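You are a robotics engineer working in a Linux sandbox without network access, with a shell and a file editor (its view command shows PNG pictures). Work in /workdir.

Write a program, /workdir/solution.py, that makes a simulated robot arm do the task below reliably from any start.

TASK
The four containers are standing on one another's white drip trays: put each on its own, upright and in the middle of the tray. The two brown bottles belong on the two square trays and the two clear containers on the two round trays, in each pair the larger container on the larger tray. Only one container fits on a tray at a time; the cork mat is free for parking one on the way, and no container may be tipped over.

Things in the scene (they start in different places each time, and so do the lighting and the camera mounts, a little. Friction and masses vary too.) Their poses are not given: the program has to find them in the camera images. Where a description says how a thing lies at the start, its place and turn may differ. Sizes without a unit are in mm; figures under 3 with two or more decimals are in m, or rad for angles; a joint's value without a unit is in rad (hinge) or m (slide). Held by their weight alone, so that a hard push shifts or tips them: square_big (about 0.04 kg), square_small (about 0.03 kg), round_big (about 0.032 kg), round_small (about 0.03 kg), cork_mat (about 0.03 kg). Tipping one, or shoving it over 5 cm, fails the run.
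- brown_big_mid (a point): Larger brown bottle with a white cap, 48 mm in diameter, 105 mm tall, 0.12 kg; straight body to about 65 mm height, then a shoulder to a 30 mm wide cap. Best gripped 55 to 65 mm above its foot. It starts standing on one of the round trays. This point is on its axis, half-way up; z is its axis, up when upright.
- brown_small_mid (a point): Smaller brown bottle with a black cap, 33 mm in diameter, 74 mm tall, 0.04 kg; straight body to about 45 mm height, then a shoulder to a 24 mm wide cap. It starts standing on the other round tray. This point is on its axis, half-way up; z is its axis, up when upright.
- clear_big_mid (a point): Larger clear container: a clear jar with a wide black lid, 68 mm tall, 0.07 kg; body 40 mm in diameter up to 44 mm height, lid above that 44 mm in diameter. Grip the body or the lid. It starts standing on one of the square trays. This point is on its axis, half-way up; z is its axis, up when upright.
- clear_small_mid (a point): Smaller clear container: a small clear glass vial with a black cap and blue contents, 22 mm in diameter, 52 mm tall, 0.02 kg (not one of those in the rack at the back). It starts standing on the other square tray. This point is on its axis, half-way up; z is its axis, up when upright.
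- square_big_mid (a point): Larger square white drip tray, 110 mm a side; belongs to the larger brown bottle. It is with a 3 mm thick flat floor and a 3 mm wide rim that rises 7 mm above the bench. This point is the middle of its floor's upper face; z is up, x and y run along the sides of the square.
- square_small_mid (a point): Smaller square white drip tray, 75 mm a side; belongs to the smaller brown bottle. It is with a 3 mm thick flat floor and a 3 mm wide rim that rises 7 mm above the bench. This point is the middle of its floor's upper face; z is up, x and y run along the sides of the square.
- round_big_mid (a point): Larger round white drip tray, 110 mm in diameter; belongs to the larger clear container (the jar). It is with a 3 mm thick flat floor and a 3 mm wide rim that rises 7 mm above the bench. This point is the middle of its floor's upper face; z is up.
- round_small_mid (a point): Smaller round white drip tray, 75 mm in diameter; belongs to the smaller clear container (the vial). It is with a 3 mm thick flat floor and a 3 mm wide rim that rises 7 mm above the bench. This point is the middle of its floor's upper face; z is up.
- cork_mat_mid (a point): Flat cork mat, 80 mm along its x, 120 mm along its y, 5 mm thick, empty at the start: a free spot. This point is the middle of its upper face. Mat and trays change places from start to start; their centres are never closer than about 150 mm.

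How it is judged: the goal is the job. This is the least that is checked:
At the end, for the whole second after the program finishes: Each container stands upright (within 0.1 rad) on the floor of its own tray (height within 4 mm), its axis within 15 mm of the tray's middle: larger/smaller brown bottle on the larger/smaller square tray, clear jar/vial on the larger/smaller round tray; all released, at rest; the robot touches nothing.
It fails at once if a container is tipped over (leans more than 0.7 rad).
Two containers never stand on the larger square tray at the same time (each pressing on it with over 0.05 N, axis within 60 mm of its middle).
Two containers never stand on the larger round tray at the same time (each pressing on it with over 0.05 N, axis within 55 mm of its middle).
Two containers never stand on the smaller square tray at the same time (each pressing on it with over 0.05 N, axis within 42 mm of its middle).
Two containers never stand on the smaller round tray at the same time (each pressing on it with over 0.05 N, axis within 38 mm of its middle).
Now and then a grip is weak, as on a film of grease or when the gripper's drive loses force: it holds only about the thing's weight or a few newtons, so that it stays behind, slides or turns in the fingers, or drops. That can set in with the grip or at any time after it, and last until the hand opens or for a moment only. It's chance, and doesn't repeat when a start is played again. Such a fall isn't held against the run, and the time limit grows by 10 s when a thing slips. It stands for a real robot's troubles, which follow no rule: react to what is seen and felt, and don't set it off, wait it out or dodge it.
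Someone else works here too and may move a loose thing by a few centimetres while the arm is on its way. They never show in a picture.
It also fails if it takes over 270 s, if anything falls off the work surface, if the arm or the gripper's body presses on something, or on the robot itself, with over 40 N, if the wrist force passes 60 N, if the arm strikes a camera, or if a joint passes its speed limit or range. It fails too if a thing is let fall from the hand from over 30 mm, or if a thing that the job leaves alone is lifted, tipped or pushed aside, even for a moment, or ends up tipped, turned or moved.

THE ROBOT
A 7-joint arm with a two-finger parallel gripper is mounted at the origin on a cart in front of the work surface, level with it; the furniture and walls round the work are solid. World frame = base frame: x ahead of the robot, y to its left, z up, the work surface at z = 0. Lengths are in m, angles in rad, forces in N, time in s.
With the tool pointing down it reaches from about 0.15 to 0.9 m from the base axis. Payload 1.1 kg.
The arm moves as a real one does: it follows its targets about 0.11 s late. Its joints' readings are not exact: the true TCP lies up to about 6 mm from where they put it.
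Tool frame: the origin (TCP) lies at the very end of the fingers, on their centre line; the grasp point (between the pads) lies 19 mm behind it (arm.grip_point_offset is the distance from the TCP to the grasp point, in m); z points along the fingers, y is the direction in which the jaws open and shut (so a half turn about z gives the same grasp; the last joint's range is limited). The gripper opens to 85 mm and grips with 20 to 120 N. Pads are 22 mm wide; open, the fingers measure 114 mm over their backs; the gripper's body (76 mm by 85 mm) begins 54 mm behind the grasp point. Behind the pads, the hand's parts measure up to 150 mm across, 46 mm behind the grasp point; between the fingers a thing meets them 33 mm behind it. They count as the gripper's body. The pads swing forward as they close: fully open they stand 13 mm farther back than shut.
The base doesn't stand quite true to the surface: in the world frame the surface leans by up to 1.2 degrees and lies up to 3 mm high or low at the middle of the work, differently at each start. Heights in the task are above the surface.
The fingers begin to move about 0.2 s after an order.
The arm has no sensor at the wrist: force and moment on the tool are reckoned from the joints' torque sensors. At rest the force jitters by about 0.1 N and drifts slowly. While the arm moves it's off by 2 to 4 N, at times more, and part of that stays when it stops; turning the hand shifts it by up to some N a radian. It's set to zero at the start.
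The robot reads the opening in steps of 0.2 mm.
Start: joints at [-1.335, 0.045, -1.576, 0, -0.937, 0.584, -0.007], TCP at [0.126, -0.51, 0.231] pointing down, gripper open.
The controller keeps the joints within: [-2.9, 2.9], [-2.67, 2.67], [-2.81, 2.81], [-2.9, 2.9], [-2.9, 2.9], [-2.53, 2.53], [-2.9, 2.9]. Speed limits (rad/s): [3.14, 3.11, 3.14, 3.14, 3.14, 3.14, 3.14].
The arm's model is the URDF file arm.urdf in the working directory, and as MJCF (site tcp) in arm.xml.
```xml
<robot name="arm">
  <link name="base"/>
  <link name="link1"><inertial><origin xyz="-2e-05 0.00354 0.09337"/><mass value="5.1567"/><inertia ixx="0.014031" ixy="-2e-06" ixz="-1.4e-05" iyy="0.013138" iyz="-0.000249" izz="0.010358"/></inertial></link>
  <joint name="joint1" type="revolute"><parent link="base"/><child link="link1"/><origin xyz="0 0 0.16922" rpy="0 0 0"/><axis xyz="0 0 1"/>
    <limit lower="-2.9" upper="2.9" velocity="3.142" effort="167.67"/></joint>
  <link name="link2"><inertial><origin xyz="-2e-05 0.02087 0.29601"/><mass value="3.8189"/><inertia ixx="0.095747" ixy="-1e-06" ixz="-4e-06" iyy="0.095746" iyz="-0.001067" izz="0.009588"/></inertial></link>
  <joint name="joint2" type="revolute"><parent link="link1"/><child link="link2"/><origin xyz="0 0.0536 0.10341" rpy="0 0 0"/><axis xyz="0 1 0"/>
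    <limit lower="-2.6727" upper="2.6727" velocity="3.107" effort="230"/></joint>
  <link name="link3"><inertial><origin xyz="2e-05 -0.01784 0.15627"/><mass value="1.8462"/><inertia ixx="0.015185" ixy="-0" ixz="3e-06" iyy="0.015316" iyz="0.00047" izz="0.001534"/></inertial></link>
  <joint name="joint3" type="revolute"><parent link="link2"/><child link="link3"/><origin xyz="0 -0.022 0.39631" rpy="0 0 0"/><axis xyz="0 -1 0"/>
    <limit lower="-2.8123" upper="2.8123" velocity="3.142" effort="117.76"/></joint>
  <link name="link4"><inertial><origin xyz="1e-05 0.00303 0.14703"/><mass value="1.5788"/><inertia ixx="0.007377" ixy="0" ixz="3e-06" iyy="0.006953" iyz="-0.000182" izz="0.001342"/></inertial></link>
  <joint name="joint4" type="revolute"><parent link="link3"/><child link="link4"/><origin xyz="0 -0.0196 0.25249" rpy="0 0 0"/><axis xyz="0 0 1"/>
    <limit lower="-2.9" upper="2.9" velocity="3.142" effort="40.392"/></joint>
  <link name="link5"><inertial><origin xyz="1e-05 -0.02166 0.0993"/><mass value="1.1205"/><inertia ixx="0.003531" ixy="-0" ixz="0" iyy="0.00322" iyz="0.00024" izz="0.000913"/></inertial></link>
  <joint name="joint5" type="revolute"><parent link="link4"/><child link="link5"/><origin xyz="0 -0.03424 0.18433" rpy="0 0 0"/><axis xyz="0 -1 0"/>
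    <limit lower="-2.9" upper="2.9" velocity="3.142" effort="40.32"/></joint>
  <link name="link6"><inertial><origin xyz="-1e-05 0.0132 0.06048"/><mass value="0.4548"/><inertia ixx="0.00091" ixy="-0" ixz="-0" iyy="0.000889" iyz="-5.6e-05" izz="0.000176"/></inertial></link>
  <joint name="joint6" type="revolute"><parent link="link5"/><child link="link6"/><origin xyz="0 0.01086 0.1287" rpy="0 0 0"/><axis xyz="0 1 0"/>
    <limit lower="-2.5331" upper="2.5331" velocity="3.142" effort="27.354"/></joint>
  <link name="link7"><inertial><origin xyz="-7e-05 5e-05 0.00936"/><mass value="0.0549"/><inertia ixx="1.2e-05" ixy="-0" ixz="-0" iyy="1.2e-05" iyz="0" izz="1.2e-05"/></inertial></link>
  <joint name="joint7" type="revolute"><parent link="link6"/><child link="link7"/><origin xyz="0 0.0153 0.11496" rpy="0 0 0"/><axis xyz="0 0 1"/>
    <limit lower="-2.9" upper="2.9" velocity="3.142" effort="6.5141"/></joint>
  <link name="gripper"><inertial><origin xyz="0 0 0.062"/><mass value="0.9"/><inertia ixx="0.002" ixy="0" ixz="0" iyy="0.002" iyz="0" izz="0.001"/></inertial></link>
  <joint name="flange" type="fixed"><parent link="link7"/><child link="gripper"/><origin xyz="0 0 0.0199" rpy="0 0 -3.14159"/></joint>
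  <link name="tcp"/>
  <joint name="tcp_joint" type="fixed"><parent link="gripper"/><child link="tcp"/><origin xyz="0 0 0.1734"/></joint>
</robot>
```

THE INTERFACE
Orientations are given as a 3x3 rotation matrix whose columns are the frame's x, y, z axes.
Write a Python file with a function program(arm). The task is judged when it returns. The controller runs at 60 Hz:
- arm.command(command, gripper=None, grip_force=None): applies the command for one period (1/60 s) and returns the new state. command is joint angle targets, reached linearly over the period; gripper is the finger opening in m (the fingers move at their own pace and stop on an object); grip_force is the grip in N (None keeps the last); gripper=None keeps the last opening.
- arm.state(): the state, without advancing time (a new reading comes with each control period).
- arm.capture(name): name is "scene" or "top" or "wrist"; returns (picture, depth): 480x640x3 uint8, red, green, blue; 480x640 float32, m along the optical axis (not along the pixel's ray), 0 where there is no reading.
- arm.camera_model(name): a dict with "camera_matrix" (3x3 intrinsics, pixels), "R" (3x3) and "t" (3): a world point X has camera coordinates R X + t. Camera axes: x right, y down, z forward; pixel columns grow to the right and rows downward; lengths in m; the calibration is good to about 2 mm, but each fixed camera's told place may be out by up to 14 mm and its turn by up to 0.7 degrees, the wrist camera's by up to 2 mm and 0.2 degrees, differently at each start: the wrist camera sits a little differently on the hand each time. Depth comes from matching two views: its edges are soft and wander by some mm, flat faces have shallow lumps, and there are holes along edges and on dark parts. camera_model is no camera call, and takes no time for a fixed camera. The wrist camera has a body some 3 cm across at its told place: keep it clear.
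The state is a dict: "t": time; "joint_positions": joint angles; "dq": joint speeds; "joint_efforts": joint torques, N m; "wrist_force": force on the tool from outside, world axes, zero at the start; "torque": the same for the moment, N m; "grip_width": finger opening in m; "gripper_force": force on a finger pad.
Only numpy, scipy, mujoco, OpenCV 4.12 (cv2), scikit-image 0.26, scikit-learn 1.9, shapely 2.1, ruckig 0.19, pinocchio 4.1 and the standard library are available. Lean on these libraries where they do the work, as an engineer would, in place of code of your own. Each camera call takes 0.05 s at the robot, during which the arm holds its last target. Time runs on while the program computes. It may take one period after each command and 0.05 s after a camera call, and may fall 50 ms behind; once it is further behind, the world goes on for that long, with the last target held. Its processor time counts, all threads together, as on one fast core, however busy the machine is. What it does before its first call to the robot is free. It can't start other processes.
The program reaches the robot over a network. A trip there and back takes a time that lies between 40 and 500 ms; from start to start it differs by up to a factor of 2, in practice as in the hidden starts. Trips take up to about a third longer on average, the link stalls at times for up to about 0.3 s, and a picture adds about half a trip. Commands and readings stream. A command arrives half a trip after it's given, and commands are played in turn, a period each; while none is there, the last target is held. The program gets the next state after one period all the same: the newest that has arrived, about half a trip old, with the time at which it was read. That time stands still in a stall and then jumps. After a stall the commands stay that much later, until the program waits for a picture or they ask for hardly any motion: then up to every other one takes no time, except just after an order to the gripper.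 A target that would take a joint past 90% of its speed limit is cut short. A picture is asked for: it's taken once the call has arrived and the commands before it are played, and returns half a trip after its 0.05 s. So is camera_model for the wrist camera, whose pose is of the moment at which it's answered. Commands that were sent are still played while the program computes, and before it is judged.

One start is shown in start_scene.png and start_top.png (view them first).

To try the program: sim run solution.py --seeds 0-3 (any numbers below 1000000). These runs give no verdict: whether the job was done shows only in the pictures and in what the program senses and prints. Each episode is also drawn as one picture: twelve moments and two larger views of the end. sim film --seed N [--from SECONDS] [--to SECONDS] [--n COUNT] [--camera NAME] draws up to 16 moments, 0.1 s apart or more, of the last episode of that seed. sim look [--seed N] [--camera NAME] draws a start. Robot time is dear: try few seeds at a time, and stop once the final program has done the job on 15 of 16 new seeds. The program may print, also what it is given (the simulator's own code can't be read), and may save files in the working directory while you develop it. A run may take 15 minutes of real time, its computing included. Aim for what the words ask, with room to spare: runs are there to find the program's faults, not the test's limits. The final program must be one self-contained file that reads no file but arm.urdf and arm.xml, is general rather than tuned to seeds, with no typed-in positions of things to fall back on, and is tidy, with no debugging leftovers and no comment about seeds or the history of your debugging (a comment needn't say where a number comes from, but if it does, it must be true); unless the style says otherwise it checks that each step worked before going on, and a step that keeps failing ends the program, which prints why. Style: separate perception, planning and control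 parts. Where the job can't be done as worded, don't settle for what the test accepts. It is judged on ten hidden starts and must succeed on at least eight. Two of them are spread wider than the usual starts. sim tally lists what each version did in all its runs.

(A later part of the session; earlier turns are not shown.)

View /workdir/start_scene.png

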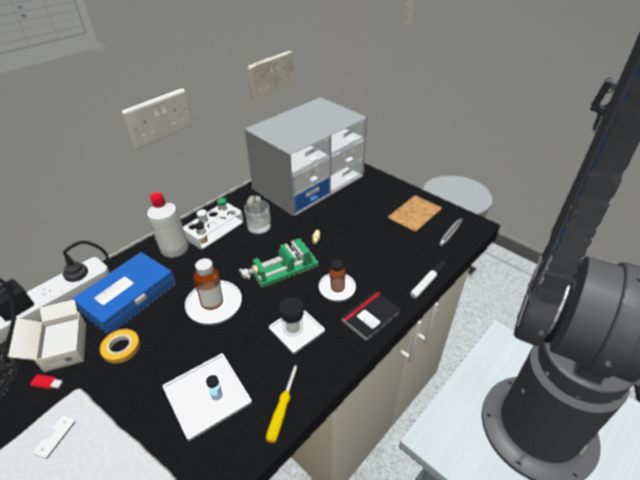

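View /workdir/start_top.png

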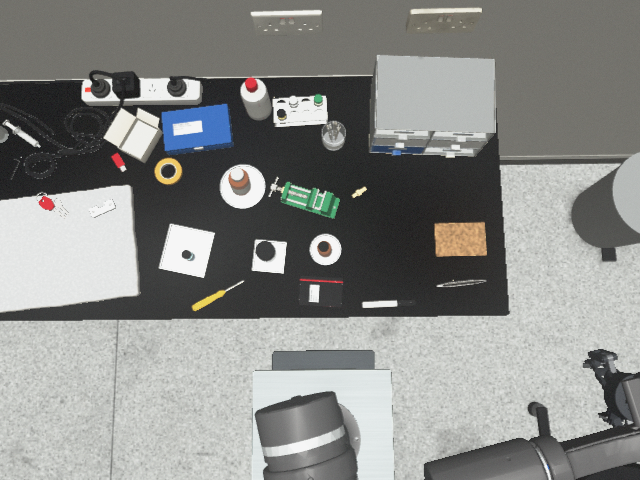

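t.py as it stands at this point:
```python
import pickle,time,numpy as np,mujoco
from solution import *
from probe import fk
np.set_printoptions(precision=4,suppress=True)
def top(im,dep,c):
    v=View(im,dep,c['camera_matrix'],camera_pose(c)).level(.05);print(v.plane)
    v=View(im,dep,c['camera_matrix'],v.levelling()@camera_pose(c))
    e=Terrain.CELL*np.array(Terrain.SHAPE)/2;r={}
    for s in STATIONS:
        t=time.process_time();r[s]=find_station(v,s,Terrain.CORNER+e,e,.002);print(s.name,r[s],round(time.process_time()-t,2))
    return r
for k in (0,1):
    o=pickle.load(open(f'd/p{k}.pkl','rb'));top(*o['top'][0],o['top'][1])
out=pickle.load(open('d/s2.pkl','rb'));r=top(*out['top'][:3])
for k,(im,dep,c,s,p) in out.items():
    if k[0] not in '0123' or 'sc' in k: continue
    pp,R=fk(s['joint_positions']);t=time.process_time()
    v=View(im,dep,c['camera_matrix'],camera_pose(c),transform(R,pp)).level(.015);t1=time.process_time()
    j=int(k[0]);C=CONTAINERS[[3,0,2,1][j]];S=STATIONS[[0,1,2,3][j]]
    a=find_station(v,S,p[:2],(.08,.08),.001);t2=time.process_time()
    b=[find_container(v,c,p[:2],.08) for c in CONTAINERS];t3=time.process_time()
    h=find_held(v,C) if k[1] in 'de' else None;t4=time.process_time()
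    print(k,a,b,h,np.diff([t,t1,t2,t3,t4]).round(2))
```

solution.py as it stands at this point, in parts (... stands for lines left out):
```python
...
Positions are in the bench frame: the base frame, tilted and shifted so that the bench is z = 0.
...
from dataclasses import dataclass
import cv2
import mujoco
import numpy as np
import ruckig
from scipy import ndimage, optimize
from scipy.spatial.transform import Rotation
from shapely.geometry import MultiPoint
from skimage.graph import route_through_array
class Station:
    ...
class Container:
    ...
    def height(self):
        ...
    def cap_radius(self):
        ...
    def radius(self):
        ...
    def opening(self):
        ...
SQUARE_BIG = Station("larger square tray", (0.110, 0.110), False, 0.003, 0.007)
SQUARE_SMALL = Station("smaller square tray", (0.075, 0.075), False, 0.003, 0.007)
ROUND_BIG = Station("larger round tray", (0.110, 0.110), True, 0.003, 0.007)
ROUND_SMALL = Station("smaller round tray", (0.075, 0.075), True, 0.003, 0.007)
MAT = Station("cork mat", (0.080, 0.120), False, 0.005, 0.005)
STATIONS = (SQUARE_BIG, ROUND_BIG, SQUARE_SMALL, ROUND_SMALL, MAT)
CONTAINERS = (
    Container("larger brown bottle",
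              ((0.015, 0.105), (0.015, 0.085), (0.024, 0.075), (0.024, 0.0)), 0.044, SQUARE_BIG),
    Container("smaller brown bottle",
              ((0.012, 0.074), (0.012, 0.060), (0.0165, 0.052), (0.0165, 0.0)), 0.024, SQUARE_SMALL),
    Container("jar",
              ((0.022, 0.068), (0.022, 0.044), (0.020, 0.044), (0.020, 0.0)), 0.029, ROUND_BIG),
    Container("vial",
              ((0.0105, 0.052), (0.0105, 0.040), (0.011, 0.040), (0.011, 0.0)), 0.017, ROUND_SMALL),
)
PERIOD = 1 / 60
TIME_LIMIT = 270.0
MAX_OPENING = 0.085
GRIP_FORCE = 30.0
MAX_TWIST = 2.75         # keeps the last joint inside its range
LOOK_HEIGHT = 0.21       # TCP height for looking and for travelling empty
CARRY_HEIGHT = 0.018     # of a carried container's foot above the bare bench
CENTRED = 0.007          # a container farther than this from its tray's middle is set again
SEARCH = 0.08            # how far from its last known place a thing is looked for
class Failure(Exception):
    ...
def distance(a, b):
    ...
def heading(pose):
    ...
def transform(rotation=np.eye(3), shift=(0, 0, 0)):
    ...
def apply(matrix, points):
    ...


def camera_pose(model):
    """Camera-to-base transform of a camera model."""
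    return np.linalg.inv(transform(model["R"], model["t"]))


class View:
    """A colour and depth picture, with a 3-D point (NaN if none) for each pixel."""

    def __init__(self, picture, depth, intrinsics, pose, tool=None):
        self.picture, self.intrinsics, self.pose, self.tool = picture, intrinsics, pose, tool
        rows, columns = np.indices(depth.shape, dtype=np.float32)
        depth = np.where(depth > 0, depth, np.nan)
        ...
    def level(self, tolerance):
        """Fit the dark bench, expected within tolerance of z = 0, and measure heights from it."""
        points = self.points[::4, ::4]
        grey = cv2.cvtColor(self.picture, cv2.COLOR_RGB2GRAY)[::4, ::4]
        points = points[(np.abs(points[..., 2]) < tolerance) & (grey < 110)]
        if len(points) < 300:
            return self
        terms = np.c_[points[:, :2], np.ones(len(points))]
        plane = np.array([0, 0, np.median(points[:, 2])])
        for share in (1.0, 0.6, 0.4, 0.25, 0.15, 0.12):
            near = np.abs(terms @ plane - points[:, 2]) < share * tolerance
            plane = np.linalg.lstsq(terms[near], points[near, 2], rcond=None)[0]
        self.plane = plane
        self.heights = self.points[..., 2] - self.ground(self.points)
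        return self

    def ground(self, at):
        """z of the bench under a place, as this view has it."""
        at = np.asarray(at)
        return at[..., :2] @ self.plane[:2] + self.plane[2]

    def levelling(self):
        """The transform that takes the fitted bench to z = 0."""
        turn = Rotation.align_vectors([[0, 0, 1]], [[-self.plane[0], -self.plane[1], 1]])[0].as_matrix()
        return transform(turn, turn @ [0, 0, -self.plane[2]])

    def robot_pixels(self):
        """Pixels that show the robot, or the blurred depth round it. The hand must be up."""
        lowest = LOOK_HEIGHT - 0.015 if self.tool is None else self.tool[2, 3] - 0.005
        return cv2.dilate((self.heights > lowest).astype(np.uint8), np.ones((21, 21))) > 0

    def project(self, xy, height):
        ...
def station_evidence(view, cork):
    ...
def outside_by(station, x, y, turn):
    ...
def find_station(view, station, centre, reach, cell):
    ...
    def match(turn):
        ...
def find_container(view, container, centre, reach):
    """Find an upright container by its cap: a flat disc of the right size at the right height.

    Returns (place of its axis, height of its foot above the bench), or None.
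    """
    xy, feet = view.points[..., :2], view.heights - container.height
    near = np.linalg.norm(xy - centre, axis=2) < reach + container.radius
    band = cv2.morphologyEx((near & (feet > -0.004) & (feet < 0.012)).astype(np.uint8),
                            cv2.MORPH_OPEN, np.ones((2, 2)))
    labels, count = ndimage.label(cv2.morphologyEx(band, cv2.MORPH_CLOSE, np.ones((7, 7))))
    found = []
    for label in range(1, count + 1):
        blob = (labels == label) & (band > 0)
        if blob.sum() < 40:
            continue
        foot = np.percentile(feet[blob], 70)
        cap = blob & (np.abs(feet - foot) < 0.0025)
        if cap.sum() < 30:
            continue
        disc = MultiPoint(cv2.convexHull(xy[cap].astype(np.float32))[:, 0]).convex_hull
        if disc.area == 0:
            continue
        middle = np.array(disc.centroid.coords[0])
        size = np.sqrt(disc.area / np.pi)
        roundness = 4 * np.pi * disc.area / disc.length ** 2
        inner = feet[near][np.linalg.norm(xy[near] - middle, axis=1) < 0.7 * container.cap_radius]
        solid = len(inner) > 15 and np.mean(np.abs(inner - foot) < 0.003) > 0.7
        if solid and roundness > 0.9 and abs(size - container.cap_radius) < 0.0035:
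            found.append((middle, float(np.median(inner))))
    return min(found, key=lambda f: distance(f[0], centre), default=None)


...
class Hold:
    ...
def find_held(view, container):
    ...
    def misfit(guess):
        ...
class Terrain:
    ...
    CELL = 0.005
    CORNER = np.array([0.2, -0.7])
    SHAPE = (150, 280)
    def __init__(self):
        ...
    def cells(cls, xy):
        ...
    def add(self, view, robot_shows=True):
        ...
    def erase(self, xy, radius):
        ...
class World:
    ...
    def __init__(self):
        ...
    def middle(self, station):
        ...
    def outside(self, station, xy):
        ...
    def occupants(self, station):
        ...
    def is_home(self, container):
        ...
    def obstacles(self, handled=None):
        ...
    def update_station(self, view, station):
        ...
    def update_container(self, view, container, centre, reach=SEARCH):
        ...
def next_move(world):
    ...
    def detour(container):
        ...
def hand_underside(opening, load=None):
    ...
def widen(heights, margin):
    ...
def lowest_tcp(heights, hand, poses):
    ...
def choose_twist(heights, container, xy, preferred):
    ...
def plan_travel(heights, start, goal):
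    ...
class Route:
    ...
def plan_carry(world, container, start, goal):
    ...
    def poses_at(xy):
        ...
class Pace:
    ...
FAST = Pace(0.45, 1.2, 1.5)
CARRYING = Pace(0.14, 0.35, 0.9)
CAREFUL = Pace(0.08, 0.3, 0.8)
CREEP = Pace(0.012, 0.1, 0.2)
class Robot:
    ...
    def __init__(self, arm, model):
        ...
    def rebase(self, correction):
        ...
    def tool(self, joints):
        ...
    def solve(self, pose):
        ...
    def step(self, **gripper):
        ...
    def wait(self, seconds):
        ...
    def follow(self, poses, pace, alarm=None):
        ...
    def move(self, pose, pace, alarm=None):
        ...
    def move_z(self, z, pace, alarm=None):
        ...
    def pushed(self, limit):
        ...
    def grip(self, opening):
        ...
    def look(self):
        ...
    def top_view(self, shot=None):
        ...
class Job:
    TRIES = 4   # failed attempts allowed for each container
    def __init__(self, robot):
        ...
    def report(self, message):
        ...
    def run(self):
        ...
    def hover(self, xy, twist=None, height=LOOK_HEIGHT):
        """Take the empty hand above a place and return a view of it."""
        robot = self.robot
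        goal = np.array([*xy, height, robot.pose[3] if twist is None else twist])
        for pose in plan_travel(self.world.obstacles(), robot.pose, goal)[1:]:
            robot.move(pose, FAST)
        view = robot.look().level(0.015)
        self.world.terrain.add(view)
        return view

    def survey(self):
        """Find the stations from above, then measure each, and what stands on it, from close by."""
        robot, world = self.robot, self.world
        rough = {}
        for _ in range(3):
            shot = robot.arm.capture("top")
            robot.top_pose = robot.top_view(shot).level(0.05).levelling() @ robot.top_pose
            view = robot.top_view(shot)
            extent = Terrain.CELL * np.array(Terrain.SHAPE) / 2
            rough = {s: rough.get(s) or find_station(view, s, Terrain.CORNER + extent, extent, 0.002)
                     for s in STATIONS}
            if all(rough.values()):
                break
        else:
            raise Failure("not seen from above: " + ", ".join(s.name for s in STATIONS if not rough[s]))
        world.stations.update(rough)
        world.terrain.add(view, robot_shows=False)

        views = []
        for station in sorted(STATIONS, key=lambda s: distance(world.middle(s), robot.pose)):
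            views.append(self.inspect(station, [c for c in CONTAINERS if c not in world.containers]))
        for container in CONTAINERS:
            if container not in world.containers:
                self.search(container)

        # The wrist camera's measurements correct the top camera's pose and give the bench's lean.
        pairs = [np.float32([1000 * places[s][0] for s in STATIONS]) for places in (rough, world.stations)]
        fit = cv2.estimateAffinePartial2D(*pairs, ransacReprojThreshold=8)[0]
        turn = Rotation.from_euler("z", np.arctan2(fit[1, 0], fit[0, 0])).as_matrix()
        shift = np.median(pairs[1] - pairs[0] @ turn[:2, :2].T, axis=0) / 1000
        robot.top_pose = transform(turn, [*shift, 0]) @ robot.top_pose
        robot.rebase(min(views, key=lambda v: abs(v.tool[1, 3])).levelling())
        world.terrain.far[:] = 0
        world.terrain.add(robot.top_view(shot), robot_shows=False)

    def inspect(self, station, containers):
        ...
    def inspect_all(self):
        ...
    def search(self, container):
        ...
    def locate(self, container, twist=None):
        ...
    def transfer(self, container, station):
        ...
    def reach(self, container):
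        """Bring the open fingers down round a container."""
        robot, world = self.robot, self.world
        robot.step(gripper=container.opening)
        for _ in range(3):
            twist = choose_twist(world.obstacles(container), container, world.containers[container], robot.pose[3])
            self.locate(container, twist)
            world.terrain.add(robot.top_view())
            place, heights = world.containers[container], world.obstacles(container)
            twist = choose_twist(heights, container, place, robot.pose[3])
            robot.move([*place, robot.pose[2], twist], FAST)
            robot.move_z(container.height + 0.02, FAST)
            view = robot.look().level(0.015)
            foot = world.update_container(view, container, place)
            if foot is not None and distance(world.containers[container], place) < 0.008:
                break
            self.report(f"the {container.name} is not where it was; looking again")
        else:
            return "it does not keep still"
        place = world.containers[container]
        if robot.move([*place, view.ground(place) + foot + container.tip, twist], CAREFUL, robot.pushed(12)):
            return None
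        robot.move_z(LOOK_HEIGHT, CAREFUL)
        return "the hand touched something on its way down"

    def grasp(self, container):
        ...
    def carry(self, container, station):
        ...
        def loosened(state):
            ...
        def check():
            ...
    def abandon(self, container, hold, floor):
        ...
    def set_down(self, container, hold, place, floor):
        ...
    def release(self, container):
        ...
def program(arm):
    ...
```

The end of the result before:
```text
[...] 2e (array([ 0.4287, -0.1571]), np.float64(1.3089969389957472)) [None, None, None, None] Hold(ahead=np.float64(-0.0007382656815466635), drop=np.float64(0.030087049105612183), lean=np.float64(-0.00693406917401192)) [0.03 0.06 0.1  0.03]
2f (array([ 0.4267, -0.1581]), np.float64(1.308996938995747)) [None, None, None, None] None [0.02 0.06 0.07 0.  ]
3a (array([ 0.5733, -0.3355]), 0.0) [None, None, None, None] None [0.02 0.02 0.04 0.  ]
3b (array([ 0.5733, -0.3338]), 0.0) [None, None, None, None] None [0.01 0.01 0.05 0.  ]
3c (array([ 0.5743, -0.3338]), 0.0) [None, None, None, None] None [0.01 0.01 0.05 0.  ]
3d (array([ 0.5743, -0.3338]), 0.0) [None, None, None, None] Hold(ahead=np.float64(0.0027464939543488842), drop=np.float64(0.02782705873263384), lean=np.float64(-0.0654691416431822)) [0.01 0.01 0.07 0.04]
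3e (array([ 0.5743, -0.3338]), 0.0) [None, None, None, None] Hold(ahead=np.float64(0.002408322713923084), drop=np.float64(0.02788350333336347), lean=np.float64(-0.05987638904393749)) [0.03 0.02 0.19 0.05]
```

```bash
cd /workdir; sed 's/^        if solid and roundness/        print(container.name,foot,size,roundness,len(inner),solid)\n&/' solution.py > s2.py; sed 's/from solution/from s2/' t.py > t2.py; python t2.py | sed -n 19,50p | cut -c1-150
```

```text
0a (array([0.4309, 0.2194]), np.float64(1.335176877775662)) [None, None, None, None] None [0.02 0.07 0.04 0.  ]
0b (array([0.4303, 0.221 ]), np.float64(1.335176877775662)) [None, None, None, None] None [0.01 0.06 0.04 0.  ]
jar 0.012589960134951447 0.002116331071571126 0.7252289932306594 14092 False
0c (array([0.4303, 0.221 ]), np.float64(1.361356816555577)) [None, None, None, None] None [0.01 0.06 0.06 0.  ]
0d (array([0.4323, 0.221 ]), np.float64(1.335176877775662)) [None, None, None, None] Hold(ahead=np.float64(-0.0008136093294469317), drop=np.float64(0.
larger brown bottle 0.01227413156778226 0.0020204486583372838 0.6510028177327203 9647 False
0e (array([0.4323, 0.221 ]), np.float64(1.335176877775662)) [None, None, None, None] Hold(ahead=np.float64(-0.0005857032505445791), drop=np.float64(0.
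0f (array([0.4313, 0.22  ]), np.float64(1.335176877775662)) [None, None, None, None] None [0.02 0.12 0.06 0.  ]
1a (array([0.415, 0.082]), 0.0) [None, None, None, None] None [0.01 0.01 0.04 0.  ]
1b (array([0.4149, 0.0821]), 0.0) [None, None, None, None] None [0.01 0.01 0.04 0.  ]
1c (array([0.4159, 0.0831]), 0.0) [None, None, None, None] None [0.01 0.01 0.05 0.  ]
1d (array([0.4159, 0.0831]), 0.0) [None, None, None, None] Hold(ahead=np.float64(-0.00425254449061255), drop=np.float64(0.04534340505634592), lean=np.
smaller brown bottle 0.010643794708439083 0.0019486903643951715 0.5877844812785177 5073 False
1e (array([0.4159, 0.0831]), 0.0) [None, None, None, None] Hold(ahead=np.float64(-0.003960991945726946), drop=np.float64(0.04520835236929352), lean=np
1f (array([0.4159, 0.0821]), 0.0) [None, None, None, None] None [0.04 0.04 0.13 0.  ]
2a (array([ 0.4264, -0.1591]), np.float64(1.308996938995747)) [None, None, None, None] None [0.03 0.06 0.04 0.  ]
2b (array([ 0.4267, -0.1581]), np.float64(1.308996938995747)) [None, None, None, None] None [0.01 0.03 0.04 0.  ]
2c (array([ 0.4277, -0.1571]), np.float64(1.308996938995747)) [None, None, None, None] None [0.01 0.03 0.05 0.  ]
jar 0.011486358316855154 0.0019515166336325945 0.5882799784453606 16795 False
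2d (array([ 0.4287, -0.1571]), np.float64(1.3089969389957472)) [None, None, None, None] Hold(ahead=np.float64(-0.0010727014959470518), drop=np.float64
vial 0.011627240557299266 0.0016841391216321207 0.34114565142060016 7892 False
2e (array([ 0.4287, -0.1571]), np.float64(1.3089969389957472)) [None, None, None, None] Hold(ahead=np.float64(-0.0007382656815466635), drop=np.float64
2f (array([ 0.4267, -0.1581]), np.float64(1.308996938995747)) [None, None, None, None] None [0.02 0.06 0.09 0.  ]
3a (array([ 0.5733, -0.3355]), 0.0) [None, None, None, None] None [0.02 0.01 0.04 0.  ]
3b (array([ 0.5733, -0.3338]), 0.0) [None, None, None, None] None [0.01 0.01 0.05 0.  ]
3c (array([ 0.5743, -0.3338]), 0.0) [None, None, None, None] None [0.01 0.01 0.06 0.  ]
smaller brown bottle 0.01176809375446752 0.0027545691007518926 0.5535908196177857 2848 False
smaller brown bottle 0.011308237802470431 0.0014474326101778965 0.3105679542619308 2306 False
jar 0.012673019354120563 0.001032552249413101 0.20203069343665342 9196 False
3d (array([ 0.5743, -0.3338]), 0.0) [None, None, None, None] Hold(ahead=np.float64(0.0027464939543488842), drop=np.float64(0.02782705873263384), lean=
vial 0.010851231790191105 0.0023611020386190232 0.41121746426108274 9573 False
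vial 0.01256867628120425 0.0013992143282374133 0.271259548702152 3310 False
```

```bash
cd /workdir; python - <<'E'
s=open('solution.py').read()
a=s.index("    band = cv2.morphologyEx((near");b=s.index("    found = []")
s=s[:a]+'''    band = ndimage.binary_opening(near & (feet > -0.004) & (feet < 0.012), np.ones((2, 2)))
    labels, count = ndimage.label(cv2.morphologyEx(band.astype(np.uint8), cv2.MORPH_CLOSE, np.ones((7, 7))))
'''+s[b:]
s=s.replace("(labels == label) & (band > 0)","(labels == label) & band")
open('solution.py','w').write(s)
E
sed 's/^        if solid and roundness/        if size>.005:print("    ",container.name,np.array([foot,size,roundness,len(inner),solid]))\n&/' solution.py > s2.py; python t2.py | sed -n '19,$p' | sed 's/np.float64//g'| cut -c1-170
cat > mkdev.sh <<'E'
cat solution.py > dev.py
cat >> dev.py <<'F'

_program = program
def program(arm):
    import pickle, os, traceback
    log, shots, routes = [], [], []
    step, look, plan = Robot.step, Robot.look, plan_carry
    def step2(self, **k):
        step(self, **k); s=self.state
        log.append(np.r_[s['t'], self.pose, self.tool(s['joint_positions'])[:3,3], s['wrist_force'], s['grip_width'], s['gripper_force']])
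    def look2(self):
        v = look(self); shots.append((self.state['t'], v.picture, apply(np.linalg.inv(v.pose), v.points)[...,2].astype(np.float32), v.intrinsics, v.pose, v.tool)); return v
    def plan2(world, c, a, b):
        r = plan(world, c, a, b); routes.append((world.obstacles(c), r.poses, r.clear, r.stops)); return r
    fh = find_held
    def fh2(v, c):
        h = fh(v, c)
        if h is None or abs(h.drop-c.tip) > .0015 or abs(h.lean) > .05: print('      hold', round(log[-1][0],1), h and np.round([h.ahead*1e3, (h.drop-c.tip)*1e3, h.lean],2), log[-1][-2:].round(4))
        return h
    Robot.step, Robot.look = step2, look2
    globals().update(plan_carry=plan2, find_held=fh2)
    try: _program(arm)
    except Exception: traceback.print_exc()
    tag = 'r%d' % int.from_bytes(os.urandom(2), 'big'); os.makedirs('d/'+tag); print('tag', tag)
    pickle.dump((np.array(log), routes), open(f'd/{tag}/log.pkl', 'wb'))
    for s in shots: pickle.dump(s, open(f'd/{tag}/{s[0]:06.1f}.pkl', 'wb'))
F
E
sh mkdev.sh
```

```text
     vial [  0.0031   0.0093   0.9802 295.       1.    ]
0a (array([0.4309, 0.2194]), (1.335176877775662)) [None, None, None, (array([0.43 , 0.223]), 0.0029969588692788512)] None [0.01 0.06 0.05 0.  ]
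     larger brown bottle [   0.0076    0.0081    0.7195 8253.        0.    ]
     larger brown bottle [   0.0073    0.0081    0.6174 6531.        0.    ]
     vial [  0.0031   0.0103   0.9782 761.       1.    ]
0b (array([0.4303, 0.221 ]), (1.335176877775662)) [None, None, None, (array([0.4295, 0.2253]), 0.003007136193268159)] None [0.01 0.06 0.08 0.  ]
     larger brown bottle [   0.0032    0.0146    0.3115 7952.        0.    ]
     smaller brown bottle [   0.0068    0.0082    0.7357 7158.        0.    ]
     smaller brown bottle [   0.0094    0.0084    0.4637 6763.        0.    ]
     jar [    0.006      0.0057     0.7022 15907.         0.    ]
     jar [    0.0056     0.0099     0.7484 11655.         0.    ]
     vial [   0.0031    0.0104    0.9843 1430.        1.    ]
     vial [   0.0072    0.0103    0.7416 2591.        0.    ]
     vial [   0.0081    0.0079    0.7214 3120.        0.    ]
0c (array([0.4303, 0.221 ]), (1.361356816555577)) [None, None, None, (array([0.4301, 0.2254]), 0.0030467286342151755)] None [0.01 0.06 0.13 0.  ]
     larger brown bottle [   0.0037    0.0106    0.4164 9020.        0.    ]
     larger brown bottle [   0.0012    0.005     0.5858 7618.        0.    ]
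     smaller brown bottle [   0.0067    0.0173    0.7583 2962.        0.    ]
     smaller brown bottle [   0.0062    0.0156    0.7565 4117.        0.    ]
     jar [    0.0089     0.017      0.7947 10453.         0.    ]
     jar [    0.01       0.0149     0.8293 14240.         0.    ]
     vial [   0.0037    0.0159    0.7065 1367.        1.    ]
0d (array([0.4323, 0.221 ]), (1.335176877775662)) [None, None, None, None] Hold(ahead=(-0.0008136093294469317), drop=(0.019960864877837818), lean=(-0.00228688068324458)) 
     larger brown bottle [    0.0091     0.0072     0.6974 14028.         0.    ]
     larger brown bottle [    0.0092     0.0067     0.6144 11606.         0.    ]
     larger brown bottle [   0.0078    0.0093    0.751  8401.        0.    ]
     larger brown bottle [   0.0081    0.0086    0.8298 7957.        0.    ]
     smaller brown bottle [   0.0032    0.0156    0.6932 2849.        0.    ]
     jar [    0.0072     0.0153     0.7231 14929.         0.    ]
     vial [   0.0086    0.0096    0.3653 6364.        0.    ]
0e (array([0.4323, 0.221 ]), (1.335176877775662)) [None, None, None, None] Hold(ahead=(-0.0005857032505445791), drop=(0.01976615667729616), lean=(-0.00535918746060705)) [
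     vial [   0.0031    0.0092    0.9755 1313.        0.    ]
0f (array([0.4313, 0.22  ]), (1.335176877775662)) [None, None, None, None] None [0.02 0.12 0.08 0.  ]
     larger brown bottle [  0.0028   0.0137   0.9847 885.       1.    ]
     smaller brown bottle [  0.0093   0.0191   0.9145 568.       0.    ]
     jar [   0.0093    0.0154    0.7158 6618.        0.    ]
     vial [   0.007     0.0096    0.5052 2873.        0.    ]
1a (array([0.415, 0.082]), 0.0) [(array([0.425 , 0.0882]), 0.0026780062429835466), None, None, None] None [0.01 0.01 0.07 0.  ]
     larger brown bottle [   0.0028    0.0142    0.9813 3729.        0.    ]
     smaller brown bottle [   0.0092    0.0195    0.9179 2921.        0.    ]
     jar [    0.009      0.0182     0.8283 10335.         0.    ]
     vial [   0.0076    0.0095    0.5056 3461.        0.    ]
1b (array([0.4149, 0.0821]), 0.0) [None, None, None, None] None [0.01 0.01 0.08 0.  ]
     larger brown bottle [   0.0027    0.0126    0.901  8566.        0.    ]
     larger brown bottle [   0.0098    0.0144    0.7759 8190.        0.    ]
     smaller brown bottle [   0.0091    0.0198    0.9156 4998.        0.    ]
     smaller brown bottle [   0.0072    0.0084    0.7159 4010.        0.    ]
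     smaller brown bottle [   0.0074    0.0093    0.7306 3691.        0.    ]
     jar [    0.0087     0.0197     0.8455 18980.         0.    ]
     jar [    0.0082     0.0093     0.7377 10781.         0.    ]
     jar [    0.0083     0.0081     0.6976 14158.         0.    ]
     vial [   0.008     0.0114    0.5622 7285.        0.    ]
1c (array([0.4159, 0.0831]), 0.0) [None, None, None, None] None [0.01 0.01 0.14 0.  ]
     larger brown bottle [   0.0027    0.0125    0.8895 9241.        0.    ]
     larger brown bottle [   0.0043    0.0174    0.7881 6254.        0.    ]
     larger brown bottle [   0.0054    0.0153    0.7333 5271.        0.    ]
     smaller brown bottle [   0.0089    0.0225    0.7628 5583.        0.    ]
     jar [    0.0085     0.0217     0.6496 18601.         0.    ]
     vial [   0.0082    0.0108    0.4679 8076.        0.    ]
1d (array([0.4159, 0.0831]), 0.0) [None, None, None, None] Hold(ahead=(-0.00425254449061255), drop=(0.04534340505634592), lean=(0.023630754806334493)) [0.01 0.01 0.12 0.0
     larger brown bottle [   0.0035    0.0234    0.69   6596.        0.    ]
     smaller brown bottle [    0.0079     0.0113     0.4885 10560.         0.    ]
     jar [    0.0078     0.0115     0.469  24701.         0.    ]
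     vial [   0.0077    0.0114    0.5785 7509.        0.    ]
1e (array([0.4159, 0.0831]), 0.0) [None, None, None, None] Hold(ahead=(-0.003960991945726946), drop=(0.04520835236929352), lean=(0.01891945598200899)) [0.02 0.04 0.26 0.0
     larger brown bottle [   0.0028    0.0136    0.9829 3830.        0.    ]
     smaller brown bottle [   0.0093    0.0193    0.9138 3029.        0.    ]
     jar [   0.0093    0.0157    0.7411 7949.        0.    ]
     vial [  0.0078   0.0079   0.4212 866.       0.    ]
1f (array([0.4159, 0.0821]), 0.0) [None, None, None, None] None [0.03 0.03 0.2  0.  ]
     smaller brown bottle [ -0.0027   0.0199   0.9834 429.       1.    ]
     jar [   0.0032    0.0205    0.9891 1451.        1.    ]
2a (array([ 0.4264, -0.1591]), (1.308996938995747)) [None, None, (array([ 0.4299, -0.162 ]), 0.002965407998884978), None] None [0.02 0.03 0.06 0.  ]
     larger brown bottle [   0.0096    0.0062    0.5289 7638.        0.    ]
     larger brown bottle [   0.01      0.0052    0.4582 7557.        0.    ]
     smaller brown bottle [  -0.0028    0.0204    0.9903 1326.        1.    ]
     jar [   0.0032    0.0211    0.9888 7905.        0.    ]
     vial [   0.0079    0.0107    0.5846 3349.        0.    ]
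2b (array([ 0.4267, -0.1581]), (1.308996938995747)) [None, None, None, None] None [0.01 0.03 0.08 0.  ]
     larger brown bottle [   0.0084    0.0084    0.7328 7577.        0.    ]
     larger brown bottle [   0.0058    0.0072    0.7979 8120.        0.    ]
     larger brown bottle [   0.0096    0.0075    0.2722 8185.        0.    ]
     smaller brown bottle [  -0.0028    0.0207    0.9922 2736.        1.    ]
     smaller brown bottle [   0.0071    0.0059    0.7242 6990.        0.    ]
     smaller brown bottle [   0.0086    0.008     0.6476 4542.        0.    ]
     jar [    0.0032     0.0216     0.9922 11696.         0.    ]
     jar [    0.0073     0.0075     0.719  14907.         0.    ]
     jar [    0.0076     0.0093     0.7193 10817.         0.    ]
     vial [   0.0078    0.0116    0.613  4732.        0.    ]
     vial [   0.0075    0.0087    0.7126 2909.        0.    ]
     vial [   0.0086    0.008     0.6892 2718.        0.    ]
2c (array([ 0.4277, -0.1571]), (1.308996938995747)) [None, None, None, None] None [0.01 0.03 0.15 0.  ]
     larger brown bottle [   0.0084    0.0133    0.4386 9214.        0.    ]
     larger brown bottle [   0.0075    0.0069    0.7416 8989.        0.    ]
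     smaller brown bottle [  -0.0019    0.0309    0.5728 2338.        1.    ]
     jar [    0.0033     0.0263     0.7996 12063.         0.    ]
     vial [   0.0079    0.0171    0.4691 4501.        0.    ]
2d (array([ 0.4287, -0.1571]), (1.3089969389957472)) [None, None, None, None] Hold(ahead=(-0.0010727014959470518), drop=(0.030060999985651284), lean=(-0.00646976473091862
     larger brown bottle [   0.0066    0.0166    0.7142 5339.        0.    ]
     larger brown bottle [   0.0071    0.017     0.8066 6222.        0.    ]
     smaller brown bottle [   0.0077    0.0166    0.4597 5529.        0.    ]
     jar [    0.0078     0.0167     0.4583 19258.         0.    ]
     vial [   0.0071    0.0101    0.4783 6269.        0.    ]
2e (array([ 0.4287, -0.1571]), (1.3089969389957472)) [None, None, None, None] Hold(ahead=(-0.0007382656815466635), drop=(0.030087049105612183), lean=(-0.00693406917401192
     smaller brown bottle [  -0.0026    0.0199    0.9811 1772.        0.    ]
     jar [   0.0033    0.0206    0.9849 6277.        0.    ]
2f (array([ 0.4267, -0.1581]), (1.308996938995747)) [None, None, None, None] None [0.02 0.05 0.11 0.  ]
     smaller brown bottle [  0.0024   0.0108   0.9758 457.       1.    ]
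     jar [   0.0083    0.0108    0.9768 1520.        0.    ]
     vial [  0.0079   0.0119   0.8495 447.       0.    ]
3a (array([ 0.5733, -0.3355]), 0.0) [None, (array([ 0.5727, -0.3326]), 0.002164439943675392), None, None] None [0.01 0.01 0.06 0.  ]
     larger brown bottle [   0.0108    0.005     0.4038 7231.        0.    ]
     smaller brown bottle [   0.0098    0.0064    0.8214 6723.        0.    ]
     smaller brown bottle [   0.0023    0.0111    0.9854 1322.        1.    ]
     jar [   0.0082    0.0112    0.9852 7963.        0.    ]
     vial [   0.008     0.0128    0.8726 2956.        0.    ]
3b (array([ 0.5733, -0.3338]), 0.0) [None, (array([ 0.5724, -0.3313]), 0.0023634632356147878), None, None] None [0.01 0.01 0.11 0.  ]
     larger brown bottle [   0.0085    0.0055    0.5832 6442.        0.    ]
     larger brown bottle [   0.0077    0.0134    0.3667 7674.        0.    ]
     larger brown bottle [   0.0073    0.0059    0.7226 7962.        0.    ]
     smaller brown bottle [   0.0097    0.0142    0.244  6830.        0.    ]
     smaller brown bottle [   0.0024    0.0115    0.984  2996.        1.    ]
     smaller brown bottle [   0.007     0.0061    0.7499 6926.        0.    ]
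     smaller brown bottle [   0.0063    0.0079    0.6545 5373.        0.    ]
     jar [    0.0093     0.0106     0.2886 12667.         0.    ]
     jar [    0.0083     0.0116     0.9846 12835.         0.    ]
     jar [    0.0068     0.0067     0.6933 14754.         0.    ]
     jar [    0.0078     0.0081     0.6695 11109.         0.    ]
     vial [   0.0081    0.0123    0.8659 5193.        0.    ]
     vial [   0.0082    0.0084    0.7138 2680.        0.    ]
     vial [   0.0082    0.0084    0.697  3174.        0.    ]
3c (array([ 0.5743, -0.3338]), 0.0) [None, (array([ 0.573 , -0.3312]), 0.002432167562900163), None, None] None [0.01 0.01 0.19 0.  ]
     larger brown bottle [    0.0074     0.0122     0.4535 11556.         0.    ]
     larger brown bottle [   0.0063    0.0066    0.6858 7447.        0.    ]
     smaller brown bottle [   0.0096    0.014     0.2426 6791.        0.    ]
     smaller brown bottle [   0.0024    0.0115    0.9804 2947.        1.    ]
     smaller brown bottle [   0.0086    0.0129    0.6304 2885.        0.    ]
     smaller brown bottle [   0.0104    0.0128    0.7491 4592.        0.    ]
     jar [    0.0097     0.0105     0.2902 12879.         0.    ]
     jar [    0.0084     0.0185     0.7191 16459.         0.    ]
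     jar [    0.0092     0.0061     0.6413 16701.         0.    ]
     vial [   0.008     0.0173    0.6867 3933.        0.    ]
3d (array([ 0.5743, -0.3338]), 0.0) [None, (array([ 0.5728, -0.3336]), 0.002437501817989199), None, None] Hold(ahead=(0.0027464939543488842), drop=(0.02782705873263384), 
     larger brown bottle [   0.0047    0.0167    0.7939 5891.        0.    ]
     larger brown bottle [   0.0062    0.0161    0.7415 5174.        0.    ]
     smaller brown bottle [   0.0097    0.0135    0.2653 8830.        0.    ]
     smaller brown bottle [   0.0069    0.0183    0.7193 4434.        0.    ]
     jar [    0.0088     0.0104     0.291  11848.         0.    ]
     jar [    0.0092     0.0177     0.6857 17503.         0.    ]
     vial [   0.0079    0.0085    0.4914 7310.        0.    ]
3e (array([ 0.5743, -0.3338]), 0.0) [None, None, None, None] Hold(ahead=(0.002408322713923084), drop=(0.02788350333336347), lean=(-0.05987638904393749)) [0.03 0.02 0.3  0
```

```bash
cd /workdir; python - <<'E'
s=open('solution.py').read()
def rep(a,b,n=1):
    global s
    assert s.count(a)>=1,a
    s=s.replace(a,b)
rep("""    near = np.linalg.norm(xy - centre, axis=2) < reach + container.radius
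""","""    below_hand = view.points[..., 2] < view.tool[2, 3]
    near = below_hand & (np.linalg.norm(xy - centre, axis=2) < reach + container.radius)
""")
rep("""        for share in (1.0, 0.6, 0.4, 0.25, 0.15, 0.12):
            near = np.abs(terms @ plane - points[:, 2]) < share * tolerance
""","""        for limit in np.geomspace(tolerance, 0.006 if self.tool is None else 0.002, 7):
            near = np.abs(terms @ plane - points[:, 2]) < limit
""")
a=s.index("    def levelling(self)");b=s.index("    def robot_pixels")
s=s[:a]+s[b:]
rep('''class View:''','''def levelling(plane):
    """The transform that takes the plane z = a x + b y + c to z = 0."""
    turn = Rotation.align_vectors([[0, 0, 1]], [[-plane[0], -plane[1], 1]])[0].as_matrix()
    return transform(turn, turn @ [0, 0, -plane[2]])


def bench_plane(views):
    """One plane through the patches of bench that lie under the hand in several wrist views."""
    patch = 0.08 * np.array([[1, 0], [-1, 0], [0, 1], [0, -1]])
    xy = [view.tool[:2, 3] + patch for view in views]
    z = np.concatenate([view.ground(places) for view, places in zip(views, xy)])
    return np.linalg.lstsq(np.c_[np.vstack(xy), np.ones(len(z))], z, rcond=None)[0]


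def registration(seen, true):
    """The turn and shift on the bench that take places to where they truly are, outliers ignored."""
    fit = cv2.estimateAffinePartial2D(np.float32(seen), np.float32(true), ransacReprojThreshold=0.008)[0]
    turn = Rotation.from_euler("z", 0 if fit is None else np.arctan2(fit[1, 0], fit[0, 0])).as_matrix()
    return transform(turn, [*np.median(true - seen @ turn[:2, :2].T, axis=0), 0])


class View:''')
rep("robot.top_view(shot).level(0.05).levelling() @","levelling(robot.top_view(shot).level(0.05).plane) @")
a=s.index("        pairs = [np");b=s.index("        world.terrain.far[:] = 0")
s=s[:a]+'''        seen, true = (np.array([places[s][0] for s in STATIONS]) for places in (rough, world.stations))
        robot.top_pose = registration(seen, true) @ robot.top_pose
        robot.rebase(levelling(bench_plane(views)))
'''+s[b:]
rep("""robot.look().level(0.015)
        self.world.terrain""","""robot.look().level(0.03)
        self.world.terrain""")
open('solution.py','w').write(s)
E
sed -i 's/v.levelling()/levelling(v.plane)/' t.py; python t.py | grep -E '^[0-3][abf]' | sed 's/np.float64//g'| cut -c1-170; sh mkdev.sh; sim run dev.py --seeds 2,6
```

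```text
0a (array([0.4309, 0.2194]), (1.335176877775662)) [None, None, None, (array([0.43 , 0.223]), 0.002932116204240137)] None [0.01 0.06 0.05 0.  ]
0b (array([0.4303, 0.221 ]), (1.335176877775662)) [None, None, None, (array([0.4295, 0.2253]), 0.0029107497003571098)] None [0.01 0.06 0.06 0.  ]
0f (array([0.4313, 0.22  ]), (1.335176877775662)) [None, None, None, (array([0.4314, 0.2211]), 0.0029542731866428924)] None [0.02 0.12 0.08 0.  ]
1a (array([0.415, 0.082]), 0.0) [(array([0.425 , 0.0882]), 0.002646033321020591), None, None, None] None [0.01 0.01 0.06 0.  ]
1b (array([0.4149, 0.0821]), 0.0) [(array([0.4249, 0.0892]), 0.0025605256189573725), None, None, None] None [0.01 0.01 0.06 0.  ]
1f (array([0.4159, 0.0821]), 0.0) [(array([0.4274, 0.0889]), 0.0026116516323241995), None, None, None] None [0.03 0.04 0.18 0.  ]
2a (array([ 0.4264, -0.1591]), (1.308996938995747)) [None, None, (array([ 0.4299, -0.162 ]), 0.002936310444199716), None] None [0.02 0.03 0.06 0.  ]
2b (array([ 0.4267, -0.1581]), (1.308996938995747)) [None, None, (array([ 0.4295, -0.1604]), 0.002933754566466759), None] None [0.01 0.03 0.06 0.  ]
2f (array([ 0.4267, -0.1581]), (1.308996938995747)) [None, None, (array([ 0.4309, -0.1655]), 0.0029395133672894536), None] None [0.02 0.06 0.12 0.  ]
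3a (array([ 0.5733, -0.3355]), 0.0) [None, (array([ 0.5727, -0.3326]), 0.002081292892169559), None, None] None [0.01 0.01 0.07 0.  ]
3b (array([ 0.5733, -0.3338]), 0.0) [None, (array([ 0.5724, -0.3313]), 0.0020874060623391755), None, None] None [0.01 0.01 0.08 0.  ]
seed 2: ran (100.35 s, 3.31 s of it while the program computed)
  peaks (forces smoothed over 0.04 s; joint_speed as a share of its limit): {'wrist_N': 20.14, 'joint_speed': 0.41}
  printed:
      12.5 s  vial -> cork mat
      27.8 s  vial stands 2.0 mm from the middle of the cork mat
      27.8 s  larger brown bottle -> larger square tray
          hold 35.7 [-6.8  -0.45  0.06] [ 0.0455 30.7522]
          hold 39.4 [-6.94 -0.47  0.06] [ 0.0455 30.7675]
      44.4 s  larger brown bottle stands 8.1 mm from the middle of the larger square tray
      44.4 s  larger brown bottle: it was not set down in the middle
      44.4 s  larger brown bottle -> larger square tray
          hold 52.0 [-5.42 -0.67  0.05] [ 0.0467 30.8576]
      59.8 s  larger brown bottle stands 6.4 mm from the middle of the larger square tray
      59.8 s  jar -> larger round tray
      78.3 s  jar stands 1.3 mm from the middle of the larger round tray
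      78.3 s  smaller brown bottle -> smaller square tray
      92.4 s  the smaller square tray is not where it was; following it
      98.3 s  smaller brown bottle stands 5.1 mm from the middle of the smaller square tray
      98.3 s  vial -> smaller round tray
      98.4 s  stopped: there is no room for the hand round the vial
    tag r52705
seed 6: ran (135.51 s, 3.81 s of it while the program computed)
  peaks (forces smoothed over 0.04 s; joint_speed as a share of its limit): {'wrist_N': 18.93, 'joint_speed': 0.42}
  printed:
      11.0 s  vial -> cork mat
      28.0 s  vial stands 2.9 mm from the middle of the cork mat
      28.0 s  smaller brown bottle -> smaller square tray
          hold 35.8 [ 3.25 -0.03 -0.06] [ 0.0314 29.6921]
          hold 39.0 [ 3.39 -0.16 -0.06] [ 0.0314 29.6931]
          hold 40.8 [ 3.26 -0.09 -0.06] [ 0.0314 29.6927]
      45.8 s  smaller brown bottle stands 2.2 mm from the middle of the smaller square tray
      45.8 s  vial -> smaller round tray
      62.1 s  vial stands 2.3 mm from the middle of the smaller round tray
      62.1 s  larger brown bottle -> cork mat
          hold 72.9 [ 3.26  3.91 -0.04] [ 0.045  38.2772]
          hold 76.4 [ 2.99  3.91 -0.04] [ 0.045  38.3251]
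          hold 79.3 [ 2.86  3.83 -0.04] [ 0.045  38.3273]
          hold 81.2 [ 3.04  3.85 -0.04] [ 0.045  38.3255]
      86.1 s  larger brown bottle stands 4.4 mm from the middle of the cork mat
      86.1 s  jar -> larger round tray
     103.1 s  jar stands 1.8 mm from the middle of the larger round tray
     103.1 s  larger brown bottle -> larger square tray
          hold 111.7 [ 5.75 -0.74 -0.07] [ 0.0452 30.7504]
          hold 116.4 [ 6.21 -0.76 -0.08] [ 0.0452 30.7624]
          hold 119.4 [ 6.05 -0.77 -0.07] [ 0.0452 30.7619]
          hold 121.5 [ 6.13 -0.77 -0.07] [ 0.0452 30.763 ]
     126.6 s  larger brown bottle stands 5.1 mm from the middle of the larger square tray
     133.5 s  done: every container stands in the middle of its own tray
    tag r15161
seed 2 drawn, picture: /workdir/pics/film_5_2.png
seed 6 drawn, picture: /workdir/pics/film_5_6.png
2 run
```

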